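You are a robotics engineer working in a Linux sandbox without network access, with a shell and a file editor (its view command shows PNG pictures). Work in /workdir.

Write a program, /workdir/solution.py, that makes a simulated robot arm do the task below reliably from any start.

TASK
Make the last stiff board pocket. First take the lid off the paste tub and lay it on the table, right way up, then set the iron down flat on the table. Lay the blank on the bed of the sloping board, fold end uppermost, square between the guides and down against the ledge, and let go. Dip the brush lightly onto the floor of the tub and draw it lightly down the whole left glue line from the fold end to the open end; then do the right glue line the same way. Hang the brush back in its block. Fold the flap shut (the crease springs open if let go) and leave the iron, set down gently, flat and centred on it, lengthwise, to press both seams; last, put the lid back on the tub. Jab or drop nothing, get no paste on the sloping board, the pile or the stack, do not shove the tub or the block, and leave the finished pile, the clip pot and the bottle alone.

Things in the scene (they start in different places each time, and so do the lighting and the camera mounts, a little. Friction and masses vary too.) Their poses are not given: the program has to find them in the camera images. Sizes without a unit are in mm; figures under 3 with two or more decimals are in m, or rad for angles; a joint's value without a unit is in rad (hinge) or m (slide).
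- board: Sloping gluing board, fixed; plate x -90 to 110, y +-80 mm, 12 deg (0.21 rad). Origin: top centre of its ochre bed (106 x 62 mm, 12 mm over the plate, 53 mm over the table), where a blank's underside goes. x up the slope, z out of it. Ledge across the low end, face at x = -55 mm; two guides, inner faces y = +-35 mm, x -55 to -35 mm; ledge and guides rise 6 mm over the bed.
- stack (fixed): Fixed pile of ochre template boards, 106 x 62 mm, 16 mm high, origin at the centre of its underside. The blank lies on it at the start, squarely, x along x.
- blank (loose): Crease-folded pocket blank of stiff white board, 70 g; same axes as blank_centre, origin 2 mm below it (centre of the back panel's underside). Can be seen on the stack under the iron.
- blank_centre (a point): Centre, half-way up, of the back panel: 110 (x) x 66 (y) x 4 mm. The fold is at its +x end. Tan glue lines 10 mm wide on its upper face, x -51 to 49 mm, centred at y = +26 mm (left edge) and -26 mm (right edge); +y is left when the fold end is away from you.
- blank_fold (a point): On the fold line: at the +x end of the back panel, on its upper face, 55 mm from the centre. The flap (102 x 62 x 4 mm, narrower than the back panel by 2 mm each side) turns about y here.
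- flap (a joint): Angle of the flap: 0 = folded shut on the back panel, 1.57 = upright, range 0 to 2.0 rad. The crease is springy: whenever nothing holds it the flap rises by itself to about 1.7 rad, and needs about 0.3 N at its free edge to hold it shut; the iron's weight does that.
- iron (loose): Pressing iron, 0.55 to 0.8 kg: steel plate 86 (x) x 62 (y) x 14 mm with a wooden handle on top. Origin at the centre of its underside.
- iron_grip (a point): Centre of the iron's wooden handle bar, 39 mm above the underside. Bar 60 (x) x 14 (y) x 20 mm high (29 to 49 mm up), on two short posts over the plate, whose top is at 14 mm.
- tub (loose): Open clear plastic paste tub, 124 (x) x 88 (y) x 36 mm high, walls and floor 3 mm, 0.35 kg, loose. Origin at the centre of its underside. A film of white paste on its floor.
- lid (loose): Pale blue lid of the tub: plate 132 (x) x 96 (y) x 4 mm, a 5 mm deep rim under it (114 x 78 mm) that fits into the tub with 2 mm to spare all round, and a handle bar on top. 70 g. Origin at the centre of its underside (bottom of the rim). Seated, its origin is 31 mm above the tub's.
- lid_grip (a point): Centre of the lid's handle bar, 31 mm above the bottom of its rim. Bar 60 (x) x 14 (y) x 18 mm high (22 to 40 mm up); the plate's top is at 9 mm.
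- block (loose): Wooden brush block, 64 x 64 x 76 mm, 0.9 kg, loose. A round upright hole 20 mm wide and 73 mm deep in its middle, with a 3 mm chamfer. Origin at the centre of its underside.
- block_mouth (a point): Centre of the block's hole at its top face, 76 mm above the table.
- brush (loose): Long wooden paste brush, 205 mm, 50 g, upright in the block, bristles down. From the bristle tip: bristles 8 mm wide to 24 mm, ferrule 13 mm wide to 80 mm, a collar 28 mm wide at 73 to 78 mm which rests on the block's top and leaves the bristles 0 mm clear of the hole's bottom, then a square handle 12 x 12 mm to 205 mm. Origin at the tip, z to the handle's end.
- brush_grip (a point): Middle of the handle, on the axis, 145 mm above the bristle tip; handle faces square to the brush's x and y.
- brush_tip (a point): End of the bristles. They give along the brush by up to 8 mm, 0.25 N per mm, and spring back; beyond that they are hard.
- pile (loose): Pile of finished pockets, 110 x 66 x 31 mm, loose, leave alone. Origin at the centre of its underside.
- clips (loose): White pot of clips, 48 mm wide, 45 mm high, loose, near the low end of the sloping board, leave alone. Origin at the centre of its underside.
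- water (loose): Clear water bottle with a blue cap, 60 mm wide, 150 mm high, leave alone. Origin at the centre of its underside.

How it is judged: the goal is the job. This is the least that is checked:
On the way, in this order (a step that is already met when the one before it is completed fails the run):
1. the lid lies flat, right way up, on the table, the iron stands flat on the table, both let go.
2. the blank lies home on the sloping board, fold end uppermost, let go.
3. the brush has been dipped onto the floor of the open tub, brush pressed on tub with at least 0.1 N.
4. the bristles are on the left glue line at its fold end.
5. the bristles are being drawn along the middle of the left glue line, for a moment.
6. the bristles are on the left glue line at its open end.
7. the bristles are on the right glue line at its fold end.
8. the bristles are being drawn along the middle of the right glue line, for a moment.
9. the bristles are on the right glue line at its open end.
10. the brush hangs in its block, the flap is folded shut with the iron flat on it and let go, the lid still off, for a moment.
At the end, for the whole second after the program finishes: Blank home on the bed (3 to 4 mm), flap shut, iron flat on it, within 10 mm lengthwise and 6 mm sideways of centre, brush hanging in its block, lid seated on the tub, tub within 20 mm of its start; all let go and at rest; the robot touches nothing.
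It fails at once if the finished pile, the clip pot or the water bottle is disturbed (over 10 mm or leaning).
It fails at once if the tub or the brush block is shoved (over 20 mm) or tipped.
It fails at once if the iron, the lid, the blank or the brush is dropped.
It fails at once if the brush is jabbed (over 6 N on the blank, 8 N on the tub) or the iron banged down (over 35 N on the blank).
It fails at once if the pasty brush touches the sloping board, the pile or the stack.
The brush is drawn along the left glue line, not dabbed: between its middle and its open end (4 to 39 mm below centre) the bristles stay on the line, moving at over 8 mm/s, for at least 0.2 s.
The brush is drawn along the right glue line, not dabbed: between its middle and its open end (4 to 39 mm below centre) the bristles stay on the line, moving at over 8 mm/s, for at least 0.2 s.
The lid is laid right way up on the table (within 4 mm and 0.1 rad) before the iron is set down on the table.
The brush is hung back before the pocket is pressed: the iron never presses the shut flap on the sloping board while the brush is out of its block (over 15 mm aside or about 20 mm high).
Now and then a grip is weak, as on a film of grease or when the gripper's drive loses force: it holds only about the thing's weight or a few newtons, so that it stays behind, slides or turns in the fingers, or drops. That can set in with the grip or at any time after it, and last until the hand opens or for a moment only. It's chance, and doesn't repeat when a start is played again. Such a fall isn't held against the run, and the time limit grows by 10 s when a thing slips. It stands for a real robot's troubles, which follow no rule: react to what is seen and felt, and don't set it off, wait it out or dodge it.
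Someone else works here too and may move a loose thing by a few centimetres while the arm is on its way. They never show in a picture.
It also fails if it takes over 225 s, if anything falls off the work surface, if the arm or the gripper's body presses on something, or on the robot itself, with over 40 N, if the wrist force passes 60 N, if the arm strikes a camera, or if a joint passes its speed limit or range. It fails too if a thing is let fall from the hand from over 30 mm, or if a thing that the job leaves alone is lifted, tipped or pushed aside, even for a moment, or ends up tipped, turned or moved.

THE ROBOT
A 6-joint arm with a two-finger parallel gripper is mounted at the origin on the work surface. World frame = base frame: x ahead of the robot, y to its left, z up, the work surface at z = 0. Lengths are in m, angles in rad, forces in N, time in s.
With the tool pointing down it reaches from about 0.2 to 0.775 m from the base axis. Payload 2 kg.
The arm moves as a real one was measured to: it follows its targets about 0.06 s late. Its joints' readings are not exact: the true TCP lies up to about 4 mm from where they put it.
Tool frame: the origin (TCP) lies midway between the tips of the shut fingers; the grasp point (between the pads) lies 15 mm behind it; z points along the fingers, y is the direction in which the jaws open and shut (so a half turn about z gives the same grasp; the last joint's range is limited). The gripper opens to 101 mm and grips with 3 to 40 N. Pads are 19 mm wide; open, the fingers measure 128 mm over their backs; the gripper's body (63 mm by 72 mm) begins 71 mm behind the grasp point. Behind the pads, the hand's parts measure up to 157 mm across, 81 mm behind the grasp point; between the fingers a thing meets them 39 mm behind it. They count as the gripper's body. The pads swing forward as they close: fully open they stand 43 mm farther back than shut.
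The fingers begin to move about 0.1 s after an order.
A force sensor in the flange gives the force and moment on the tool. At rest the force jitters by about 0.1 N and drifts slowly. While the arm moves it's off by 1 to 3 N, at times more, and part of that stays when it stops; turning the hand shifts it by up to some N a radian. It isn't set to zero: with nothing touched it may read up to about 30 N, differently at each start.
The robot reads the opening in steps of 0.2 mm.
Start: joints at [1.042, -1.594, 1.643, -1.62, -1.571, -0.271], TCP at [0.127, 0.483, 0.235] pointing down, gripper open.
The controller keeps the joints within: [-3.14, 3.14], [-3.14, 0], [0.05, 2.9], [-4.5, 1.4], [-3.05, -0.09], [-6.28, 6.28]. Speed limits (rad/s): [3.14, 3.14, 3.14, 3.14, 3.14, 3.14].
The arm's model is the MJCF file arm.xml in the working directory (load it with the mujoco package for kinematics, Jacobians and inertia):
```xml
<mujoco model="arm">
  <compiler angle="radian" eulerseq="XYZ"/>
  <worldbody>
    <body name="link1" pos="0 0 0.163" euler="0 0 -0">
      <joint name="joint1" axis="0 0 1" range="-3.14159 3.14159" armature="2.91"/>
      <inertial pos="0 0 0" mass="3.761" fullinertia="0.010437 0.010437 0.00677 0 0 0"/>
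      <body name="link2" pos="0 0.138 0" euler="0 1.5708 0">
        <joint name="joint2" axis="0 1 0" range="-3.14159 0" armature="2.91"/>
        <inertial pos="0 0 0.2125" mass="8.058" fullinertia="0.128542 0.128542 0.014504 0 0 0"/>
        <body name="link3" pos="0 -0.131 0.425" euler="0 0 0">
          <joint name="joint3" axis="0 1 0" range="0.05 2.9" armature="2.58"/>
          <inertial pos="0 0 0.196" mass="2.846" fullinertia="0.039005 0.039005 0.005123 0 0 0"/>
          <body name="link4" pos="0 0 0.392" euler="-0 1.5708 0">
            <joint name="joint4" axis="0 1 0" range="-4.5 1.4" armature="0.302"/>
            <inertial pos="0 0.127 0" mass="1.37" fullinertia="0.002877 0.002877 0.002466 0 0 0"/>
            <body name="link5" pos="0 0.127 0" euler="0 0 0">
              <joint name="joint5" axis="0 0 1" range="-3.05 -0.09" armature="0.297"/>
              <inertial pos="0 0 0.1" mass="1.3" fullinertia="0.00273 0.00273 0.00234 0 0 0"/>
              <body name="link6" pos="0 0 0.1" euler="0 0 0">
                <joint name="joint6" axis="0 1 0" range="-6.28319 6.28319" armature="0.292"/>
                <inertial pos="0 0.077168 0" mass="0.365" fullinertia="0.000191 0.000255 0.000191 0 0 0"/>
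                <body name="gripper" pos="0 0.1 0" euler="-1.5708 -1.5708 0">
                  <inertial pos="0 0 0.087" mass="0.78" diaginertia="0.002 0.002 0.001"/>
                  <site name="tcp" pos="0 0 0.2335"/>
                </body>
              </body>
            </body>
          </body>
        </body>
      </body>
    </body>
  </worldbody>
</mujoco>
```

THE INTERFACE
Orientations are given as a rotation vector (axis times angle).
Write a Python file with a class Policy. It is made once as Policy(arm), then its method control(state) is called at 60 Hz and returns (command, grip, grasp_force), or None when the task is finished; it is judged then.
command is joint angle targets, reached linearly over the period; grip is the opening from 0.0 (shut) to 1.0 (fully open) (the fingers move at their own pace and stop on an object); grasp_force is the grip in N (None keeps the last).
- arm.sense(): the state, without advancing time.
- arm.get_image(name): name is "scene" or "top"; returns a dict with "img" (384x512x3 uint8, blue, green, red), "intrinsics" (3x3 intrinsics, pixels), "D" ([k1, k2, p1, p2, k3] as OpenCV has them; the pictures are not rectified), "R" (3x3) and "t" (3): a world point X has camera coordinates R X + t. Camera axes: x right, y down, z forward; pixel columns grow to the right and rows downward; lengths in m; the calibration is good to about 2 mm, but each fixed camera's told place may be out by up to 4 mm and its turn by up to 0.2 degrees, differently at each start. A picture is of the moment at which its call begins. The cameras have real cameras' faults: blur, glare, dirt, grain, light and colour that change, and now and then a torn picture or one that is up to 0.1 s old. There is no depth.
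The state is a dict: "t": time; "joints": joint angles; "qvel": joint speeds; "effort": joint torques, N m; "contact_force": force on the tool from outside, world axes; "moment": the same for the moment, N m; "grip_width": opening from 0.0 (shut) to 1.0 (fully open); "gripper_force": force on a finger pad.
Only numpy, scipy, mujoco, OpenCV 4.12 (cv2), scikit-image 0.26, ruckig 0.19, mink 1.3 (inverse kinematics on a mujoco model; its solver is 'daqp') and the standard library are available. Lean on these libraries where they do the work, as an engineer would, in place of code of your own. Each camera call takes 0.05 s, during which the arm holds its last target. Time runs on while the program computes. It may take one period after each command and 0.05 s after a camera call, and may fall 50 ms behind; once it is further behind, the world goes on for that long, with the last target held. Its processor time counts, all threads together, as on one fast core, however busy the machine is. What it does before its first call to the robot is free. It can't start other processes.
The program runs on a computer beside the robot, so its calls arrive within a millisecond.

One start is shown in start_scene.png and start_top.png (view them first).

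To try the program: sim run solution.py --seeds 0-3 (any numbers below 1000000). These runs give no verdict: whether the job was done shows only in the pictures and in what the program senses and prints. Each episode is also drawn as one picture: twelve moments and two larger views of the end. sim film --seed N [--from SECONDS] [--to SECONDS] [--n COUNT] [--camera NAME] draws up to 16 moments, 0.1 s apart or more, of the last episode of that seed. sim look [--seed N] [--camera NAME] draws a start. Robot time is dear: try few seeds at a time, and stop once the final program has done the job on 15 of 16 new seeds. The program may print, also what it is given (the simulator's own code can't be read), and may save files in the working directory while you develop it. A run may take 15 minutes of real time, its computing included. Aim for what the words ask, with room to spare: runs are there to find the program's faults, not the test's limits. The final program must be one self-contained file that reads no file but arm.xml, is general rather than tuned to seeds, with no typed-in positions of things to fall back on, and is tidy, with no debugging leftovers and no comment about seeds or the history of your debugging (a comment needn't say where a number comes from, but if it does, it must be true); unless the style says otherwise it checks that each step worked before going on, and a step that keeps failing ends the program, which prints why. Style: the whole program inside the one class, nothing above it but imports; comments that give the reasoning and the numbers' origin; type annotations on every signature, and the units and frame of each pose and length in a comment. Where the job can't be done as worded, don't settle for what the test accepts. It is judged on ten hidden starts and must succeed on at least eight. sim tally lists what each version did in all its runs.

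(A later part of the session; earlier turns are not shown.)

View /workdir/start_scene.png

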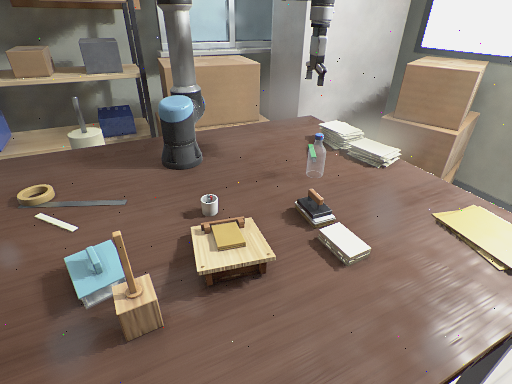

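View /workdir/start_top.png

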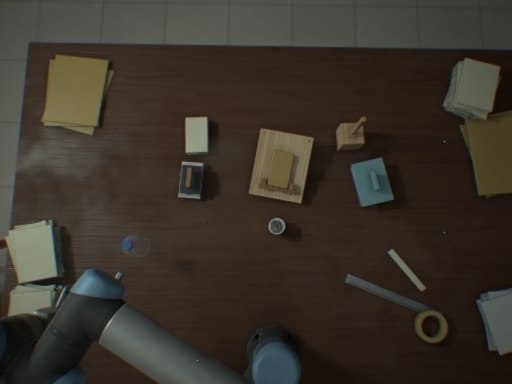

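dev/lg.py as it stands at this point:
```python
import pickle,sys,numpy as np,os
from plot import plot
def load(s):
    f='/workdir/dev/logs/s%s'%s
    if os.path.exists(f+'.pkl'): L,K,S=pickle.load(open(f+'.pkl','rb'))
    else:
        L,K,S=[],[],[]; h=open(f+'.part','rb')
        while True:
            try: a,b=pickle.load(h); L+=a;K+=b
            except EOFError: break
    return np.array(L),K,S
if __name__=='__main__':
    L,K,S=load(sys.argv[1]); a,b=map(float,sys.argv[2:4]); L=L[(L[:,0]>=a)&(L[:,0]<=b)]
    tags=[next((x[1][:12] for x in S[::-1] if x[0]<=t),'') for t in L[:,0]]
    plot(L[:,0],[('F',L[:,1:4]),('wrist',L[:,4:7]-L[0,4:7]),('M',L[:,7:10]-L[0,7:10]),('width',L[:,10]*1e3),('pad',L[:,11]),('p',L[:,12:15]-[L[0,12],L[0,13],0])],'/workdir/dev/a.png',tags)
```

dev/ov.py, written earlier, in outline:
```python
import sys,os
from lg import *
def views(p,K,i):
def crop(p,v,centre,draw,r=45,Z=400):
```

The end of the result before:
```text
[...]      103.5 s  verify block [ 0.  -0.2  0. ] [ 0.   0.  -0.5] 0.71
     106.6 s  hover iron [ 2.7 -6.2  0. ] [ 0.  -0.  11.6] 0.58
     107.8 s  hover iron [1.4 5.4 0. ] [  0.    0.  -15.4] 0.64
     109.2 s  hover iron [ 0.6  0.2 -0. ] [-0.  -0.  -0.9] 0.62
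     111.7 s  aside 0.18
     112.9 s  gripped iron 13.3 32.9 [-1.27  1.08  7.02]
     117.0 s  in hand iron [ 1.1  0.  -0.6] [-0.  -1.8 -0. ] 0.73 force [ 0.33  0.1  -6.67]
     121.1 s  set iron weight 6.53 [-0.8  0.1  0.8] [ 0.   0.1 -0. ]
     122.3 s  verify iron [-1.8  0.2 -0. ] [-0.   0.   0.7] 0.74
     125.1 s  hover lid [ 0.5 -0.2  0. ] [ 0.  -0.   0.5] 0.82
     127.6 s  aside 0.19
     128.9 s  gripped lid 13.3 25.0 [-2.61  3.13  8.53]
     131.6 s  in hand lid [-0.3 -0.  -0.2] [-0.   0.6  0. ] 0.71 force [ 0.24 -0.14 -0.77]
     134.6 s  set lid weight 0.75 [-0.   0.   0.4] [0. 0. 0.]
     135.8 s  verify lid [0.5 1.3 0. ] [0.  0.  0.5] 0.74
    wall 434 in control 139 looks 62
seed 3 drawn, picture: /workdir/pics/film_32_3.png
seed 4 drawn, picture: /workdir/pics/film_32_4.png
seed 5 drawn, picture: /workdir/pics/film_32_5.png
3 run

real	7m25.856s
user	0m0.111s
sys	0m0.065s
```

```bash
cd /workdir/dev; SRC=base.py python3 ov.py 3 58:blank 79.7:brush 95:brush 67.5:brush 118.9:iron 132:lid 65:brush 113:iron; python3 lg.py 4 16 23
```

View /workdir/pics/film_32_3.png

View /workdir/dev/b.png

View /workdir/dev/a.png

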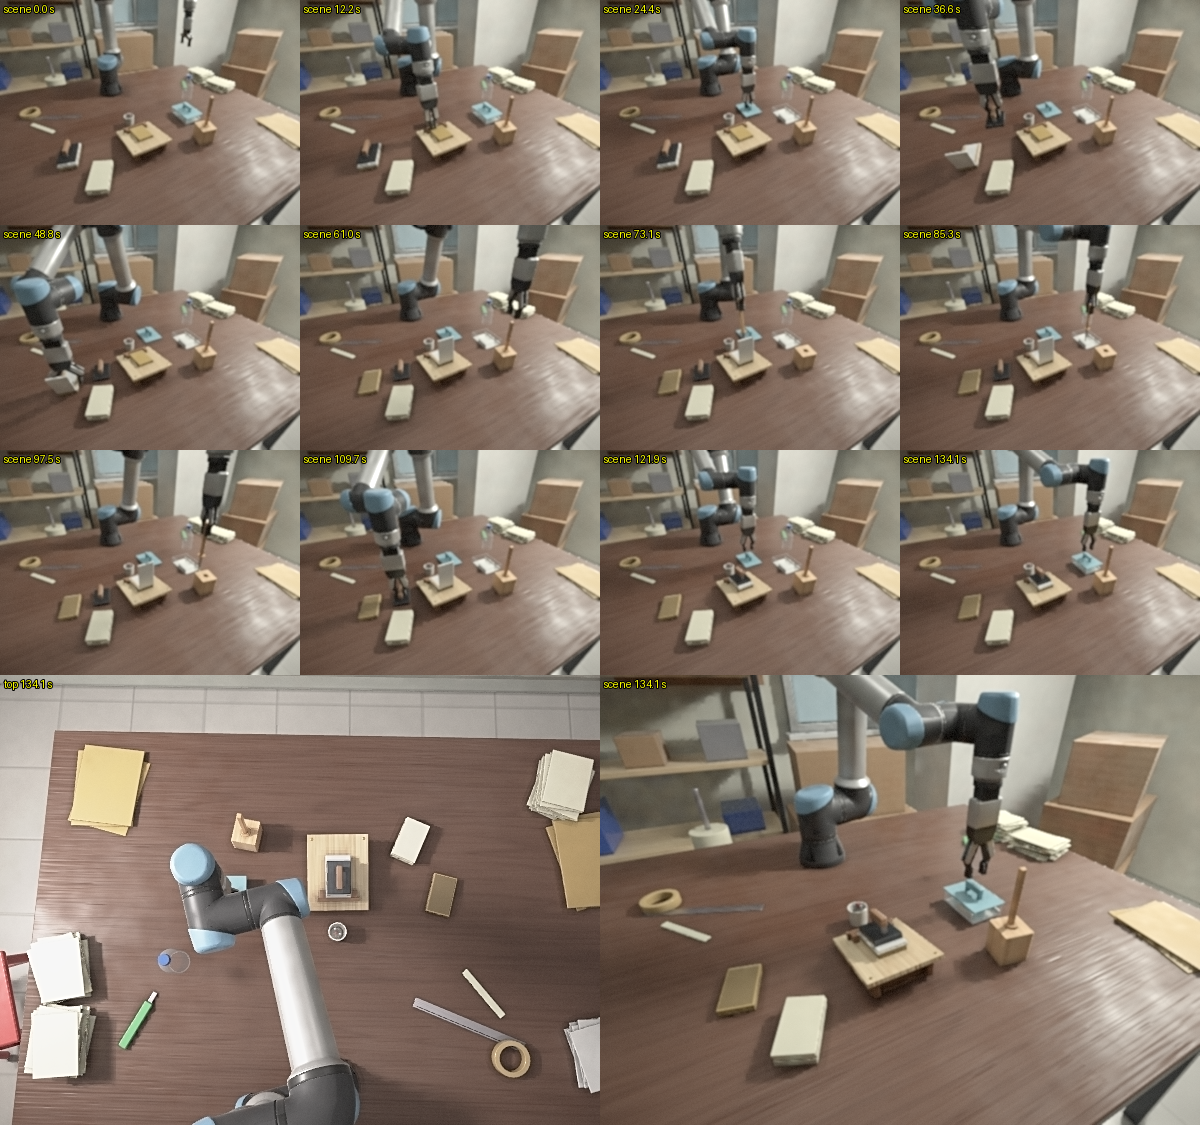

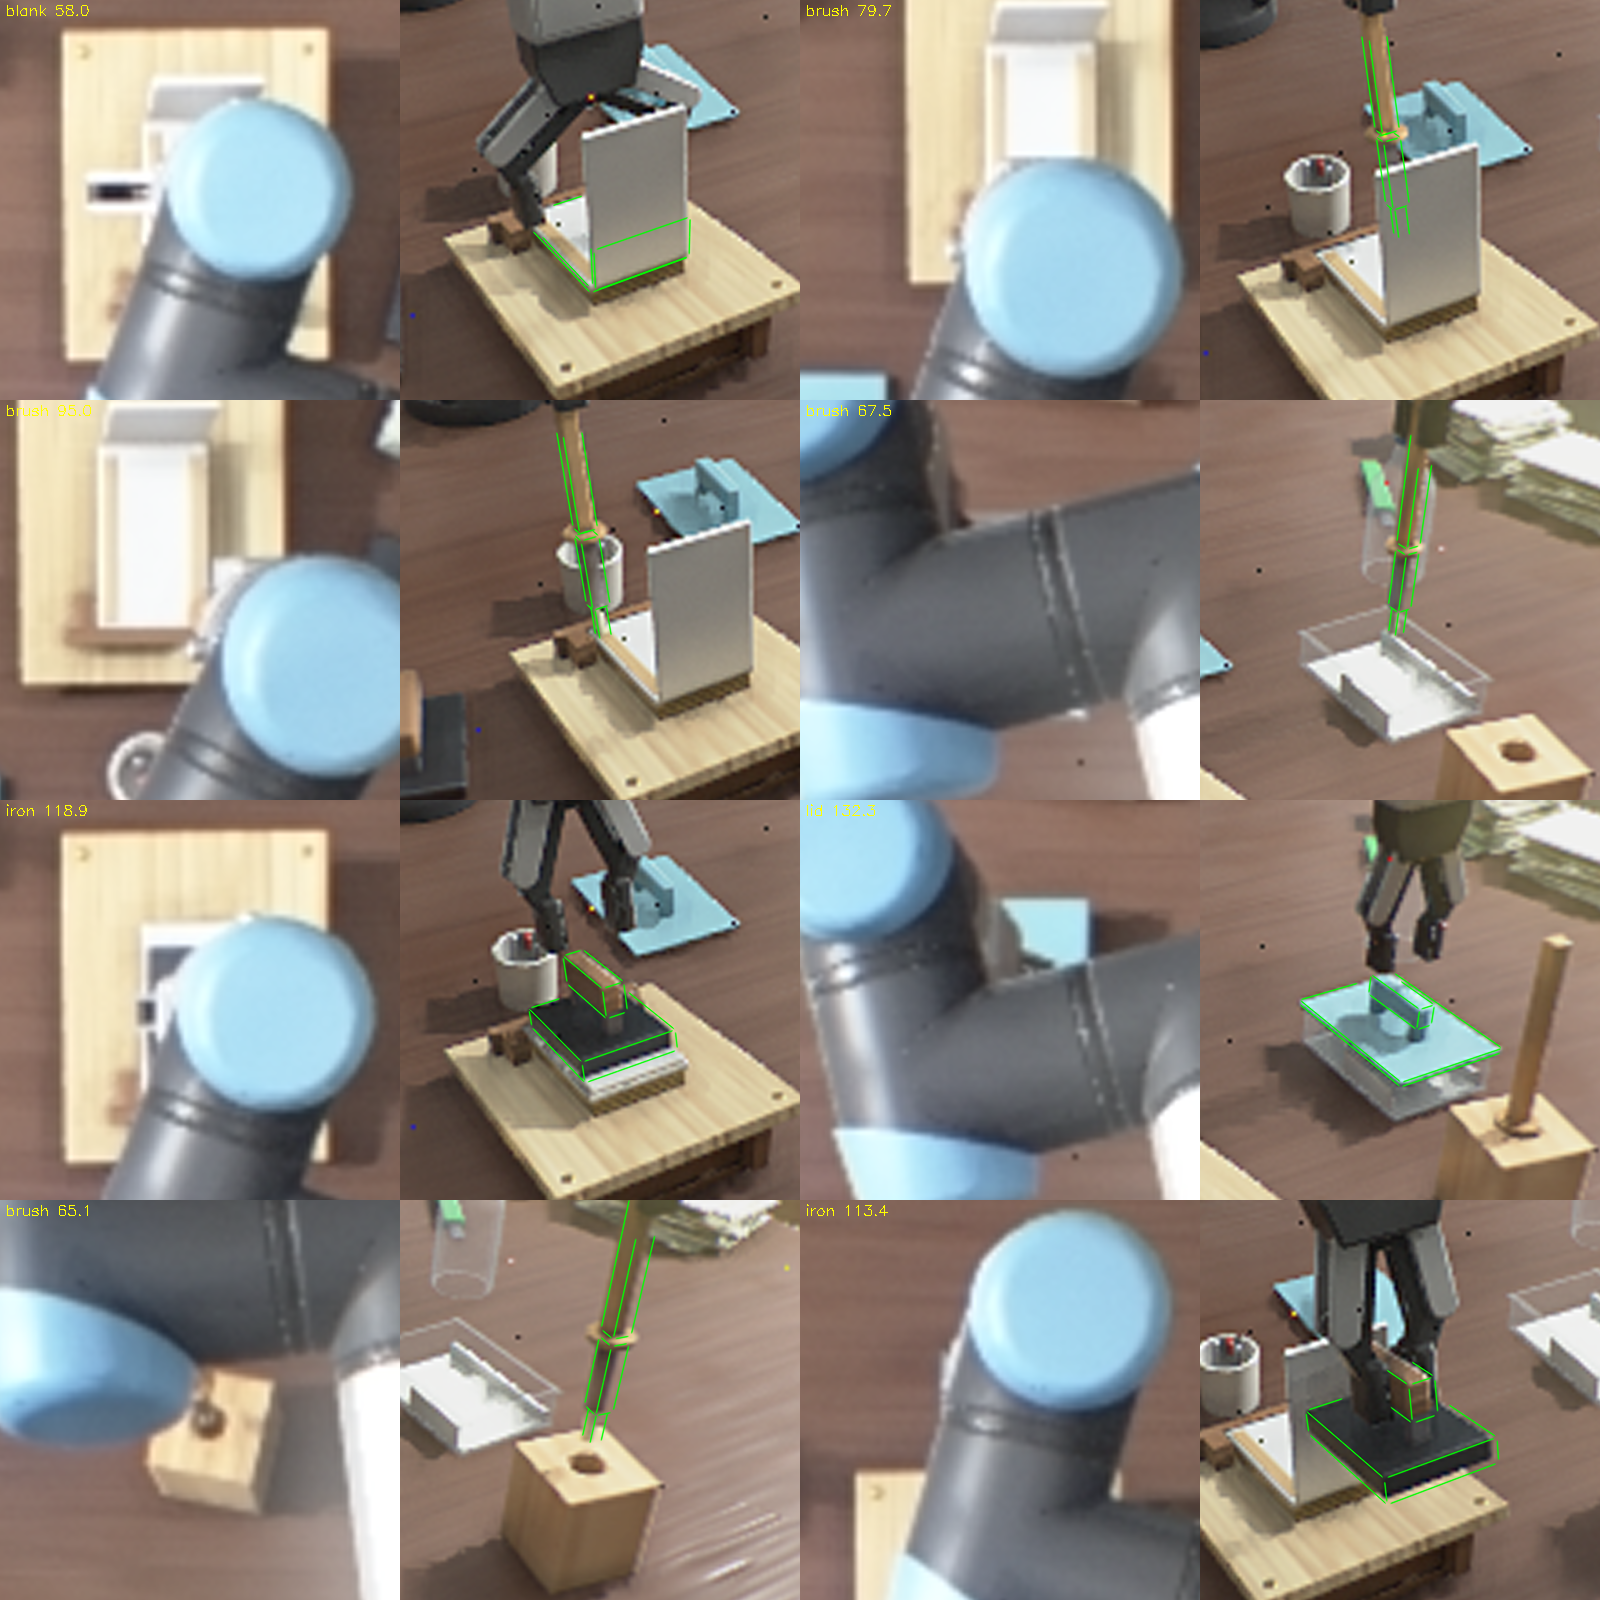

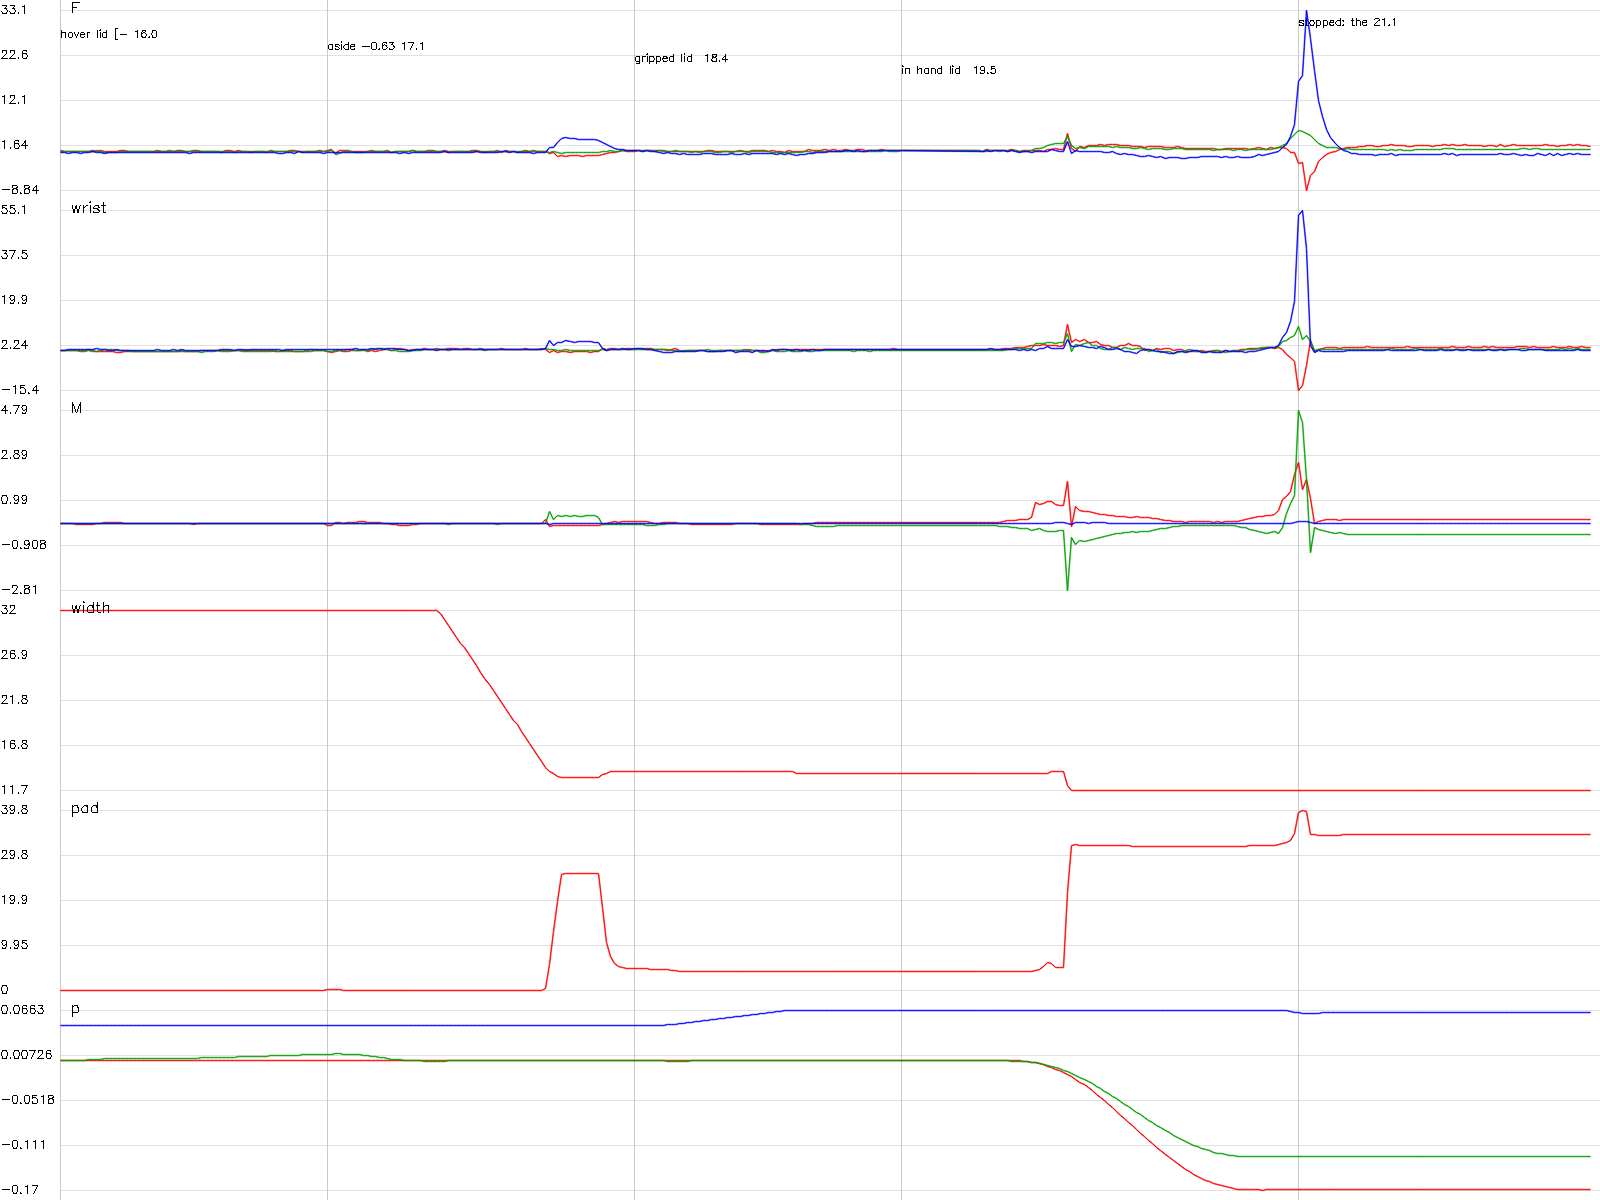

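Create /workdir/solution.py:
```python
from collections.abc import Generator, Sequence
from functools import partial
from itertools import product
from operator import itemgetter
from typing import Any

import cv2
import mink
import mujoco
import numpy as np
from ruckig import InputParameter, Ruckig, Trajectory
from scipy.optimize import least_squares, minimize
from scipy.spatial.transform import Rotation


class Policy:
    """Pastes, folds and presses one board pocket.

    The cameras find the things by their edges, but cameras and arm disagree by up to 10 mm while the blank and
    the lid have 2 mm to spare. So the fingers first feel out the fixed board, the cameras are registered to that,
    and every grasp and every setting down ends by touch.

    Lengths are in m, angles in rad, forces in N and times in s unless a comment says otherwise. A pose is a 4 x 4
    matrix, in the world frame unless a comment says otherwise; each thing's own frame is the task's. The hand
    frame is the tool frame turned over about x, so that its z points up the hand as a thing's z does.
    The job is written as generators, which yield once per control period.
    """

    Array = np.ndarray
    Box = tuple[np.ndarray, np.ndarray]  # pose of the centre, half sizes (m)
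    View = dict[str, Any]  # a developed picture with its calibration
    Match = tuple[np.ndarray, float]  # a pose and how well the pictures bear it out
    Steps = Generator[None, None, Any]

    class Setback(Exception):
        """A step did not work; the text says what was seen or felt."""

    DT = 1 / 60
    TRIES = 4
    STROKE = 0.1008  # jaw gap at grip 1.0
    FLIP = np.diag([1.0, -1.0, -1.0, 1.0])  # tool frame in the hand frame, and the reverse
    SLOPE = np.radians(12)

    # The task's sizes as boxes in each thing's own frame: x from, x to, half width, z from, z to (mm).
    # The flap's frame is at the fold. The plate's thickness and the clips' height are judged from the pictures.
    BOXES = {
        "board": [(-90, 110, 80, -22, -12), (-53, 53, 31, -12, 0)],
        "stack": [(-53, 53, 31, 0, 16)],
        "panel": [(-55, 55, 33, 0, 4)],
        "flap": [(-102, 0, 31, 0, 4)],
        "iron": [(-43, 43, 31, 0, 14), (-30, 30, 7, 29, 49)],
        "tub": [(-62, 62, 44, 0, 36)],
        "lid": [(-66, 66, 48, 5, 9), (-30, 30, 7, 22, 40)],
        "block": [(-32, 32, 32, 0, 76)],
        "brush": [(-6, 6, 6, 0, 205), (-12, 12, 12, 73, 78)],
        "pile": [(-55, 55, 33, 0, 31)],
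        "clips": [(-24, 24, 24, 0, 55)],
        "water": [(-30, 30, 30, 0, 150)],
    }
    # Width between the pads, then x and z of the fingertips in the thing's frame (m), grip force (N).
    # The pads are centred on the bars. The blank is held by its edges near its centre of mass, which the raised
    # flap brings forward. The brush's end stays 9 mm short of the palm.
    GRIPS = {
        "lid": (0.014, 0.0, 0.016, 30.0),
        "iron": (0.014, 0.0, 0.022, 40.0),
        "blank": (0.066, 0.018, -0.007, 25.0),
        "brush": (0.012, 0.0, 0.160, 30.0),
    }
    SLACK = 0.009  # room between each open finger and the thing
    # Room kept under a carried thing: as far as it can slide down the pads without falling out.
    CLEARANCE = {None: 0.02, "lid": 0.03, "iron": 0.03, "blank": 0.03, "brush": 0.05}

    AREA = np.array([[0.15, -0.55], [0.82, 0.55]])  # world x, y corners of the searched table: about the arm's reach
    CELL = 0.003  # search grid, about a pixel of the top camera
    PLANE = 0.04  # world height at which pictures are laid flat, about that of most edges
    BINS = 24  # edge directions in a half turn
    SEEN = 0.5  # least contrast of a thing that is there; true fits were found to score 0.6 to 0.85

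    def __init__(self, arm: Any) -> None:
        cv2.setNumThreads(1)
        self.arm = arm
        self.model = mujoco.MjModel.from_xml_path("arm.xml")
        self.data = mujoco.MjData(self.model)
        self.ik = mink.Configuration(self.model)
        self.reach = mink.FrameTask("tcp", "site", position_cost=1.0, orientation_cost=0.3)
        self.limits = [mink.ConfigurationLimit(self.model)]

        self.state: dict[str, Any] = {}
        self.hand = self.actual = np.eye(4)  # commanded and measured hand pose
        self.z_error = 0.0  # how much too high the joints put the hand
        self.width = self.opening = self.STROKE  # measured and commanded jaw gap
        self.squeeze = 10.0
        self.torque = np.zeros(6)  # joint torques that gravity and the motors leave unbalanced (N m)
        self.force = np.zeros(3)  # on the hand from outside, world axes
        self.drive = np.zeros((6, 2))  # each joint's damping (N m s) and inertia error (kg m^2)
        self.free_motion: list[np.ndarray] | None = []  # samples for finding self.drive, None once it is known

        self.camera_fix = {"top": np.eye(4), "scene": np.eye(4)}  # true camera frame from the told one
        self.eyes: dict[str, np.ndarray] = {}  # cameras' world positions
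        self.clutter = np.zeros((0, 0))  # how busy the table looks in each cell of AREA
        self.things: dict[str, np.ndarray] = {}  # believed poses
        self.flap = 1.8  # the raised flap's angle; measured once it can be seen
        self.spots: dict[str, np.ndarray] = {}  # poses on the table where the lid and the iron are laid
        self.source = np.eye(4)  # pose from which the last thing was picked
        self.held: str | None = None
        self.in_hand = np.eye(4)  # pose of the held thing in the hand frame
        self.load = 0.0  # its weight
        self.weakened = False  # whether the pad force has sagged since it was gripped
        self.lines = [0.026, -0.026]  # y of the glue lines still to paste, board frame: left, then right
        self.steps = self.job()

    def control(self, state: dict[str, Any]) -> tuple[Array, float, float] | None:
        """Advance the job by one period: joint targets (rad), opening (0 to 1), grip force (N)."""
        self.feel(state)
        try:
            next(self.steps)
        except StopIteration:
            return None
        return self.ik.q, self.opening / self.STROKE, self.squeeze

    def say(self, text: str) -> None:
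        print(f"{self.state['t']:6.1f} s  {text}")

    # ------------------------------------------------------------------ geometry

    @staticmethod
    def pose(x: float = 0, y: float = 0, z: float = 0, yaw: float = 0, pitch: float = 0, roll: float = 0) -> Array:
        """A shift (m) followed by turns about z, y and x (rad)."""
        T = np.eye(4)
        T[:3, :3] = Rotation.from_euler("ZYX", [yaw, pitch, roll]).as_matrix()
        T[:3, 3] = x, y, z
        return T

    @staticmethod
    def apply(T: Array, points: Array) -> Array:
        """Points (m) given in the frame T, in T's parent frame."""
        return points @ T[:3, :3].T + T[:3, 3]

    @staticmethod
    def yaw(T: Array) -> float:
        """Heading of the pose's x axis (rad)."""
        return float(np.arctan2(T[1, 0], T[0, 0]))

    @staticmethod
    def offset(frame: Array, T: Array) -> Array:
        """Position of the pose T in the given frame (m)."""
        return (np.linalg.inv(frame) @ T)[:3, 3]

    def gap(self, A: Array, B: Array) -> float:
        """How far two poses are apart (m), a turn counting as at 40 mm from the origin."""
        turn = Rotation.from_matrix(A[:3, :3].T @ B[:3, :3]).magnitude()
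        return float(np.linalg.norm(self.offset(A, B)) + 0.04 * turn)

    def boxes(self, name: str, at: Array) -> list[Box]:
        """The boxes of a thing whose pose is `at`, in the same frame as `at`."""
        if name == "blank":
            return self.boxes("panel", at) + self.boxes("flap", at @ self.pose(0.055, 0, 0.004, pitch=self.flap))
        if name == "loaded iron":  # the blank's white ends under it make the dark iron much easier to find
            return self.boxes("iron", at) + self.boxes("panel", at @ self.pose(z=-0.008))
        return [(at @ self.pose((x0 + x1) / 2e3, 0, (z0 + z1) / 2e3), np.array([x1 - x0, 2 * y, z1 - z0]) / 2e3)
                for x0, x1, y, z0, z1 in self.BOXES[name]]

    def lattice(self, box: Box, count: int) -> Array:
        """count^3 points (m) filling a box, in the frame its pose is given in."""
        return self.apply(box[0], np.array(list(product(np.linspace(-1, 1, count), repeat=3))) * box[1])

    @staticmethod
    def swing(width: float) -> float:
        """How far behind the TCP the fingertips stand (m) at a jaw gap (m).

        A 55 mm link with a 3.2 mm offset matches table touches at six openings within 0.3 mm.
        """
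        return float(0.0549 - np.sqrt(0.055 ** 2 - (width / 2 + 0.0032) ** 2))

    def hand_boxes(self, width: float) -> list[Box]:
        """Fingers, links, body and wrist at a jaw gap (m), hand frame; the task's sizes, rounded up."""
        tip = self.swing(width)
        parts = [((0, side * (width / 2 + 0.007), tip + 0.018), (0.011, 0.008, 0.018)) for side in (-1, 1)]
        parts += [((0, 0, 0.065 + tip / 2), (0.016, width / 2 + 0.03, 0.035 - tip / 2)),
                  ((0, 0, 0.14), (0.034, 0.04, 0.055)), ((0, 0, 0.27), (0.05, 0.05, 0.08))]
        return [(self.pose(*centre), np.array(half)) for centre, half in parts]

    def arm_boxes(self) -> list[Box]:
        """World boxes round the arm as it stands, to tell what it hides from the cameras."""
        # Centre and half sizes (m) in each link's frame: lengths from arm.xml, girths judged from the pictures.
        links = [((0, 0, -0.04), (0.075, 0.075, 0.13)), ((0, 0, 0.21), (0.06, 0.07, 0.28)),
                 ((0, 0, 0.196), (0.05, 0.06, 0.25)), ((0, 0.08, 0), (0.055, 0.11, 0.06)),
                 ((0, 0, 0.05), (0.055, 0.06, 0.11)), ((0, 0.02, 0), (0.05, 0.08, 0.05))]
        out = [(self.actual @ T, half) for T, half in self.hand_boxes(self.width)]
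        for body, (centre, half) in enumerate(links, 1):
            T = np.eye(4)
            T[:3, :3], T[:3, 3] = self.data.xmat[body].reshape(3, 3), self.data.xpos[body]
            out.append((T @ self.pose(*centre), np.array(half)))
        return out

    @staticmethod
    def hidden(eye: Array, points: Array, boxes: list[Box]) -> Array:
        """Which points have a box between them and the eye (all world, m)."""
        out = np.zeros(len(points), bool)
        for T, half in boxes:
            start, ray = (points - T[:3, 3]) @ T[:3, :3], (eye - points) @ T[:3, :3] + 1e-12
            core = half - 0.0002  # so that a box does not hide its own near edges
            a, b = (-core - start) / ray, (core - start) / ray
            leave = np.maximum(a, b).min(1)
            out |= (np.minimum(a, b).max(1) < leave) & (leave > 0)
        return out

    # ------------------------------------------------------------------ seeing

    def develop(self, camera: str, shots: list[dict[str, Any]]) -> View:
        """Merge shots of a still scene into one undistorted, evenly lit picture."""
        img = np.median([s["img"] for s in shots], axis=0).astype(np.float32)  # outvotes a torn or stale shot
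        ring = np.ones((3, 3), np.uint8)
        ring[1, 1] = 0
        img = np.clip(img, cv2.erode(img, ring), cv2.dilate(img, ring))  # removes stuck pixels
        K, D = np.array(shots[0]["intrinsics"]), np.array(shots[0]["D"], float)
        maps = cv2.initUndistortRectifyMap(K, D, None, K, img.shape[1::-1], cv2.CV_32FC1)
        img = cv2.remap(img, *maps, cv2.INTER_CUBIC, borderMode=cv2.BORDER_REPLICATE)
        img /= cv2.blur(img.mean(2), (61, 61))[..., None] + 15  # the 15 grey levels keep dark grain from swelling
        told = np.eye(4)  # world frame in the camera frame
        told[:3, :3], told[:3, 3] = shots[0]["R"], shots[0]["t"]
        return {"camera": camera, "K": K, "told": told, "arm": self.arm_boxes(), "maps": {},
                "fine": cv2.GaussianBlur(img, (0, 0), 0.6), "coarse": cv2.GaussianBlur(img, (0, 0), 1.3)}

    def eye(self, view: View) -> Array:
        """The camera's world position (m)."""
        return np.linalg.inv(self.camera_fix[view["camera"]] @ view["told"])[:3, 3]

    def project(self, view: View, points: Array) -> Array:
        """Pixels of world points (m)."""
        p = self.apply(self.camera_fix[view["camera"]] @ view["told"], points) @ view["K"].T
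        return p[..., :2] / p[..., 2:]

    def flatten(self, view: View, area: Array, z: float, layer: str = "fine") -> tuple[Array, Array]:
        """The picture laid on the world plane at height z (m) over an area, and each cell's world point."""
        X, Y = np.meshgrid(*(np.arange(*area[:, i], self.CELL) for i in (0, 1)))
        plane = np.stack([X, Y, np.full_like(X, z)], -1)
        pixels = self.project(view, plane).astype(np.float32)
        return cv2.remap(view[layer], pixels, None, cv2.INTER_LINEAR, borderMode=cv2.BORDER_REPLICATE), plane

    def edges(self, view: View, name: str, T: Array, others: list[Box], length: float) -> Array:
        """The edges that the camera sees of a thing at T, in pieces about `length` (m) long.

        Returns the two ends of each piece in the thing's frame (m). Boxes in `others` may hide pieces.
        """
        eye, own, lines = self.eye(view), [], []
        circle = np.linspace(0, 2 * np.pi, 9)
        if name == "clips":
            lines = [np.c_[0.024 * np.cos(circle), 0.024 * np.sin(circle), np.full(9, 0.045)]]
        elif name == "tub":  # clear walls: only the rim and the white paste on the floor show
            for x, y, z in ((0.062, 0.044, 0.036), (0.059, 0.041, 0.003)):
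                lines.append(np.array([(x, y, z), (-x, y, z), (-x, -y, z), (x, -y, z), (x, y, z)]))
        elif name == "brush":  # outlines of bristles, ferrule and handle as seen from the eye, and the collar
            side = np.cross(self.apply(np.linalg.inv(T), eye), [0, 0, 1])
            side /= np.linalg.norm(side)
            for radius, z0, z1 in ((0.004, 0.003, 0.022), (0.0065, 0.026, 0.064), (0.006 * np.abs(side).sum(), 0.09, 0.2)):
                lines += [s * radius * side + np.array([(0, 0, z0), (0, 0, z1)]) for s in (-1, 1)]
            lines.append(np.c_[0.014 * np.cos(circle), 0.014 * np.sin(circle), np.full(9, 0.0755)])
        else:
            own = self.boxes(name, T)
            for B, half in self.boxes(name, np.eye(4)):
                for axis, a, b in product(np.nonzero(half > 0.005)[0], (-1, 1), (-1, 1)):
                    end = 1 - 0.002 / half[axis]  # corners are blurred
                    lines.append(self.apply(B, np.roll([(-end, a, b), (end, a, b)], axis, 1) * half))
        pieces = []
        for line in lines:
            for a, b in zip(line[:-1], line[1:]):
                marks = np.linspace(a, b, 1 + max(1, round(np.linalg.norm(b - a) / length)))
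                pieces += zip(marks[:-1], marks[1:])
        pieces = np.array(pieces)
        probes = self.apply(T, np.array([[0.8, 0.2], [0.2, 0.8]]) @ pieces).reshape(-1, 3)
        return pieces[~self.hidden(eye, probes, own + others).reshape(-1, 2).any(1)]

    def contrast(self, view: View, pieces: Array, layer: str) -> tuple[Array, Array]:
        """Colour step (0 to 1) across each piece of edge (world, m) and the piece's length (pixels)."""
        ends = self.project(view, pieces)
        along = ends[:, 1] - ends[:, 0]
        length = np.linalg.norm(along, axis=1) + 1e-6
        across = (along[:, ::-1] * [1, -1] / length[:, None])[:, None] * (0.6 if layer == "fine" else 1.2)
        on = ends[:, :1] + np.array([[0.125], [0.375], [0.625], [0.875]]) * along[:, None]
        pixels = np.concatenate([on + across, on - across], 1).astype(np.float32)
        colour = cv2.remap(view[layer], pixels, None, cv2.INTER_CUBIC, borderMode=cv2.BORDER_REPLICATE)
        step = np.linalg.norm((colour[:, :4] - colour[:, 4:]).mean(1), axis=1)
        return step / (step + 0.12), length  # saturating, so that one strong edge does not outvote the rest

    def fit(self, views: list[View], name: str, T: Array, free: Sequence[int] = (0, 1, 3),
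            pivot: Array | None = None) -> Match:
        """Move the pose T until the thing's edges lie on the pictures' edges.

        `free` picks from x, y, z, yaw, pitch and roll of the frame `pivot`, by default the thing's own.
        """
        others = [box for other, at in self.things.items() if other not in (name, "tub", "water", "clips")
                  for box in self.boxes(other, at)]
        seen = [(v, self.edges(v, name, T, others + v["arm"], 0.02)) for v in views]
        seen = [(v, pieces) for v, pieces in seen if len(pieces) > 3]
        if not seen:
            return T, 0.0
        if pivot is None:
            pivot = self.pose(*T[:3, 3], self.yaw(T)) if name == "board" else T
        rest = np.linalg.inv(pivot) @ T
        lever = np.linalg.norm(self.apply(rest, seen[0][1]), axis=-1).mean()
        unit = 0.001 * np.array([1, 1, 1, 1 / lever, 1 / lever, 1 / lever])  # each moves the edges about 1 mm

        def moved(x: np.ndarray) -> np.ndarray:
            step = np.zeros(6)
            step[list(free)] = x
            return pivot @ self.pose(*step * unit) @ rest

        def cost(x: np.ndarray, layer: str) -> float:
            at = moved(x)
            step, length = np.hstack([self.contrast(v, self.apply(at, pieces), layer) for v, pieces in seen])
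            return -float(np.average(step, weights=length))

        x = np.zeros(len(free))
        for layer, size in (("coarse", 3.0), ("fine", 1.0)) if free else ():
            options = {"initial_simplex": x + np.vstack([0 * x, size * np.eye(len(x))]), "xatol": size / 8, "fatol": 1}
            x = minimize(cost, x, (layer,), "Nelder-Mead", options=options).x
        return moved(x), -cost(x, "fine")

    def edge_maps(self, view: View, area: Array) -> list[Array]:
        """For each direction, how much each cell of the area looks like 30 mm of edge on PLANE."""
        key = area.tobytes() + self.camera_fix[view["camera"]].tobytes()
        if key not in view["maps"]:
            img, plane = self.flatten(view, area, self.PLANE)
            gx, gy = cv2.Sobel(img, -1, 1, 0, scale=0.25), cv2.Sobel(img, -1, 0, 1, scale=0.25)
            behind_arm = self.hidden(self.eye(view), plane.reshape(-1, 3), view["arm"]).reshape(img.shape[:2])
            gx[behind_arm] = gy[behind_arm] = 0
            view["maps"][key], s = [], np.linspace(-4.5, 4.5, 10)
            for a in np.arange(self.BINS) * np.pi / self.BINS:
                line = np.zeros((11, 11), np.float32)
                np.add.at(line, tuple(np.rint(5 + np.outer([np.sin(a), np.cos(a)], s)).astype(int)), 0.1)
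                g = cv2.filter2D(cv2.addWeighted(gx, -np.sin(a), gy, np.cos(a), 0), -1, line)
                m = np.sqrt(cv2.transform(g * g, np.ones((1, 3), np.float32)))
                m /= m + 0.25
                # Widened to forgive the grid; less the local mean, so that mere texture does not score.
                view["maps"][key].append((cv2.dilate(m, np.ones((2, 2), np.uint8)) + m - cv2.blur(m, (9, 9))) / 2)
        return view["maps"][key]

    def sweep(self, views: list[View], name: str, rest: Array, area: Array, turns: int) -> list[Match]:
        """Try a thing all over an area in `turns` headings 7.5 degrees apart; best matches first.

        `rest` is its pose if it stood at the world origin in the middle heading. A level edge at another height
        appears on PLANE zoomed about the point under the camera, so one warp scores it for every position.
        """
        yaws, middle, scores = (np.arange(turns) - turns // 2) * np.pi / self.BINS, area.mean(0), 0
        for view in views:
            maps, eye = self.edge_maps(view, area), self.eye(view)
            layers = np.zeros((turns, *maps[0].shape), np.float32)
            for layer, yaw in zip(layers, yaws):
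                T = self.pose(*middle, 0, yaw) @ rest
                P = self.apply(T, self.edges(view, name, T, [], 0.04))
                P = P[np.abs(P[:, 1, 2] - P[:, 0, 2]) < 0.4 * np.linalg.norm(P[:, 1] - P[:, 0], axis=1)]
                zooms = (eye[2] - self.PLANE) / (eye[2] - P[..., 2:])
                for ends, zoom in zip(eye[:2] + zooms * (P[..., :2] - eye[:2]), zooms.mean((1, 2))):
                    dx, dy = ends[1] - ends[0]
                    edge_map = maps[round(np.arctan2(dy, dx) / np.pi * self.BINS) % self.BINS]
                    warp = np.c_[zoom * np.eye(2), (ends.mean(0) - area[0] + zoom * (area[0] - middle)) / self.CELL]
                    layer += cv2.warpAffine(edge_map, warp, layer.shape[::-1], flags=cv2.WARP_INVERSE_MAP)
                layer /= len(P) * len(views)
            scores = scores + layers
        best = scores.max(0)
        peaks = np.argwhere(best == cv2.dilate(best, np.ones((9, 9), np.uint8)))
        peaks = peaks[np.argsort(-best[tuple(peaks.T)])[:40]]
        return [(self.pose(*area[0] + self.CELL * np.array([c, r]), 0, yaws[scores[:, r, c].argmax()]) @ rest,
                 float(best[r, c])) for r, c in peaks]

    def candidates(self, views: list[View], name: str, T: Array, radius: float, turns: int) -> list[Match]:
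        """Matches within `radius` (m) of the pose T, at its height and tilt; best first."""
        area = T[:2, 3] + np.array([[-1], [1]]) * (radius + 0.13)  # with room for the thing's own size
        found = self.sweep(views, name, self.pose(*-T[:2, 3]) @ T, area, turns)
        return [m for m in found if np.linalg.norm(m[0][:2, 3] - T[:2, 3]) < radius]

    def search(self, views: list[View], name: str, T: Array, radius: float = 0.07, turns: int = 9) -> Match:
        """Look for a thing that may have been slid away from the pose T by up to `radius` (m)."""
        stayed = self.fit(views, name, T)
        fits = [self.fit(views, name, P) for P, _ in self.candidates(views, name, T, radius, turns)[:2]]
        return max([stayed] + [m for m in fits if m[1] > stayed[1] + 0.03], key=itemgetter(1))

    def register(self, views: list[View], sightings: dict[str, list[Array]], felt: Array | None) -> None:
        """Correct both cameras' mounts so that they agree with each other and with the felt pose of the board.

        `sightings` holds, for each thing, the pixel at which each camera saw the middle of its edges.
        """
        spread = np.array([0.0025] * 3 + [0.002] * 3)  # of a mount (m, rad): the task says up to 4 mm and 0.2 deg
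        guesses = np.array([self.middle(name, self.things[name]) for name in sightings])

        def residual(x: np.ndarray) -> np.ndarray:
            for view, fix in zip(views, x[:12].reshape(2, 6)):
                self.camera_fix[view["camera"]] = self.pose(*fix * spread)
            out = [x[:12]]
            for name, guess, shift in zip(sightings, guesses, x[12:].reshape(-1, 2)):
                point = guess + np.r_[shift, 0] * 0.001
                noise = 0.1 if name == "board" else 0.3  # pixels; the board's long edges fix it best
                out += [(self.project(view, point) - pixel) / noise for view, pixel in zip(views, sightings[name])]
                if name == "board" and felt is not None:
                    out.append((point - felt[:3, 3])[:2] / 0.0002)
            return np.concatenate(out)

        residual(least_squares(residual, np.zeros(12 + 2 * len(sightings)), loss="soft_l1").x)
        self.eyes = {view["camera"]: self.eye(view) for view in views}

    def middle(self, name: str, T: Array) -> Array:
        """World point (m) over the origin of a thing at T, at the height of its main edges."""
        return np.r_[T[:2, 3], {"board": 0.046, "lid": 0.04, "iron": 0.045, "block": 0.06, "pile": 0.025}[name]]

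    def sight(self, views: list[View], name: str) -> list[Array]:
        """The pixel at which each camera by itself puts the middle of a thing."""
        return [self.project(v, self.middle(name, self.search([v], name, self.things[name], 0.015, 1)[0])) for v in views]

    def survey(self, views: list[View]) -> None:
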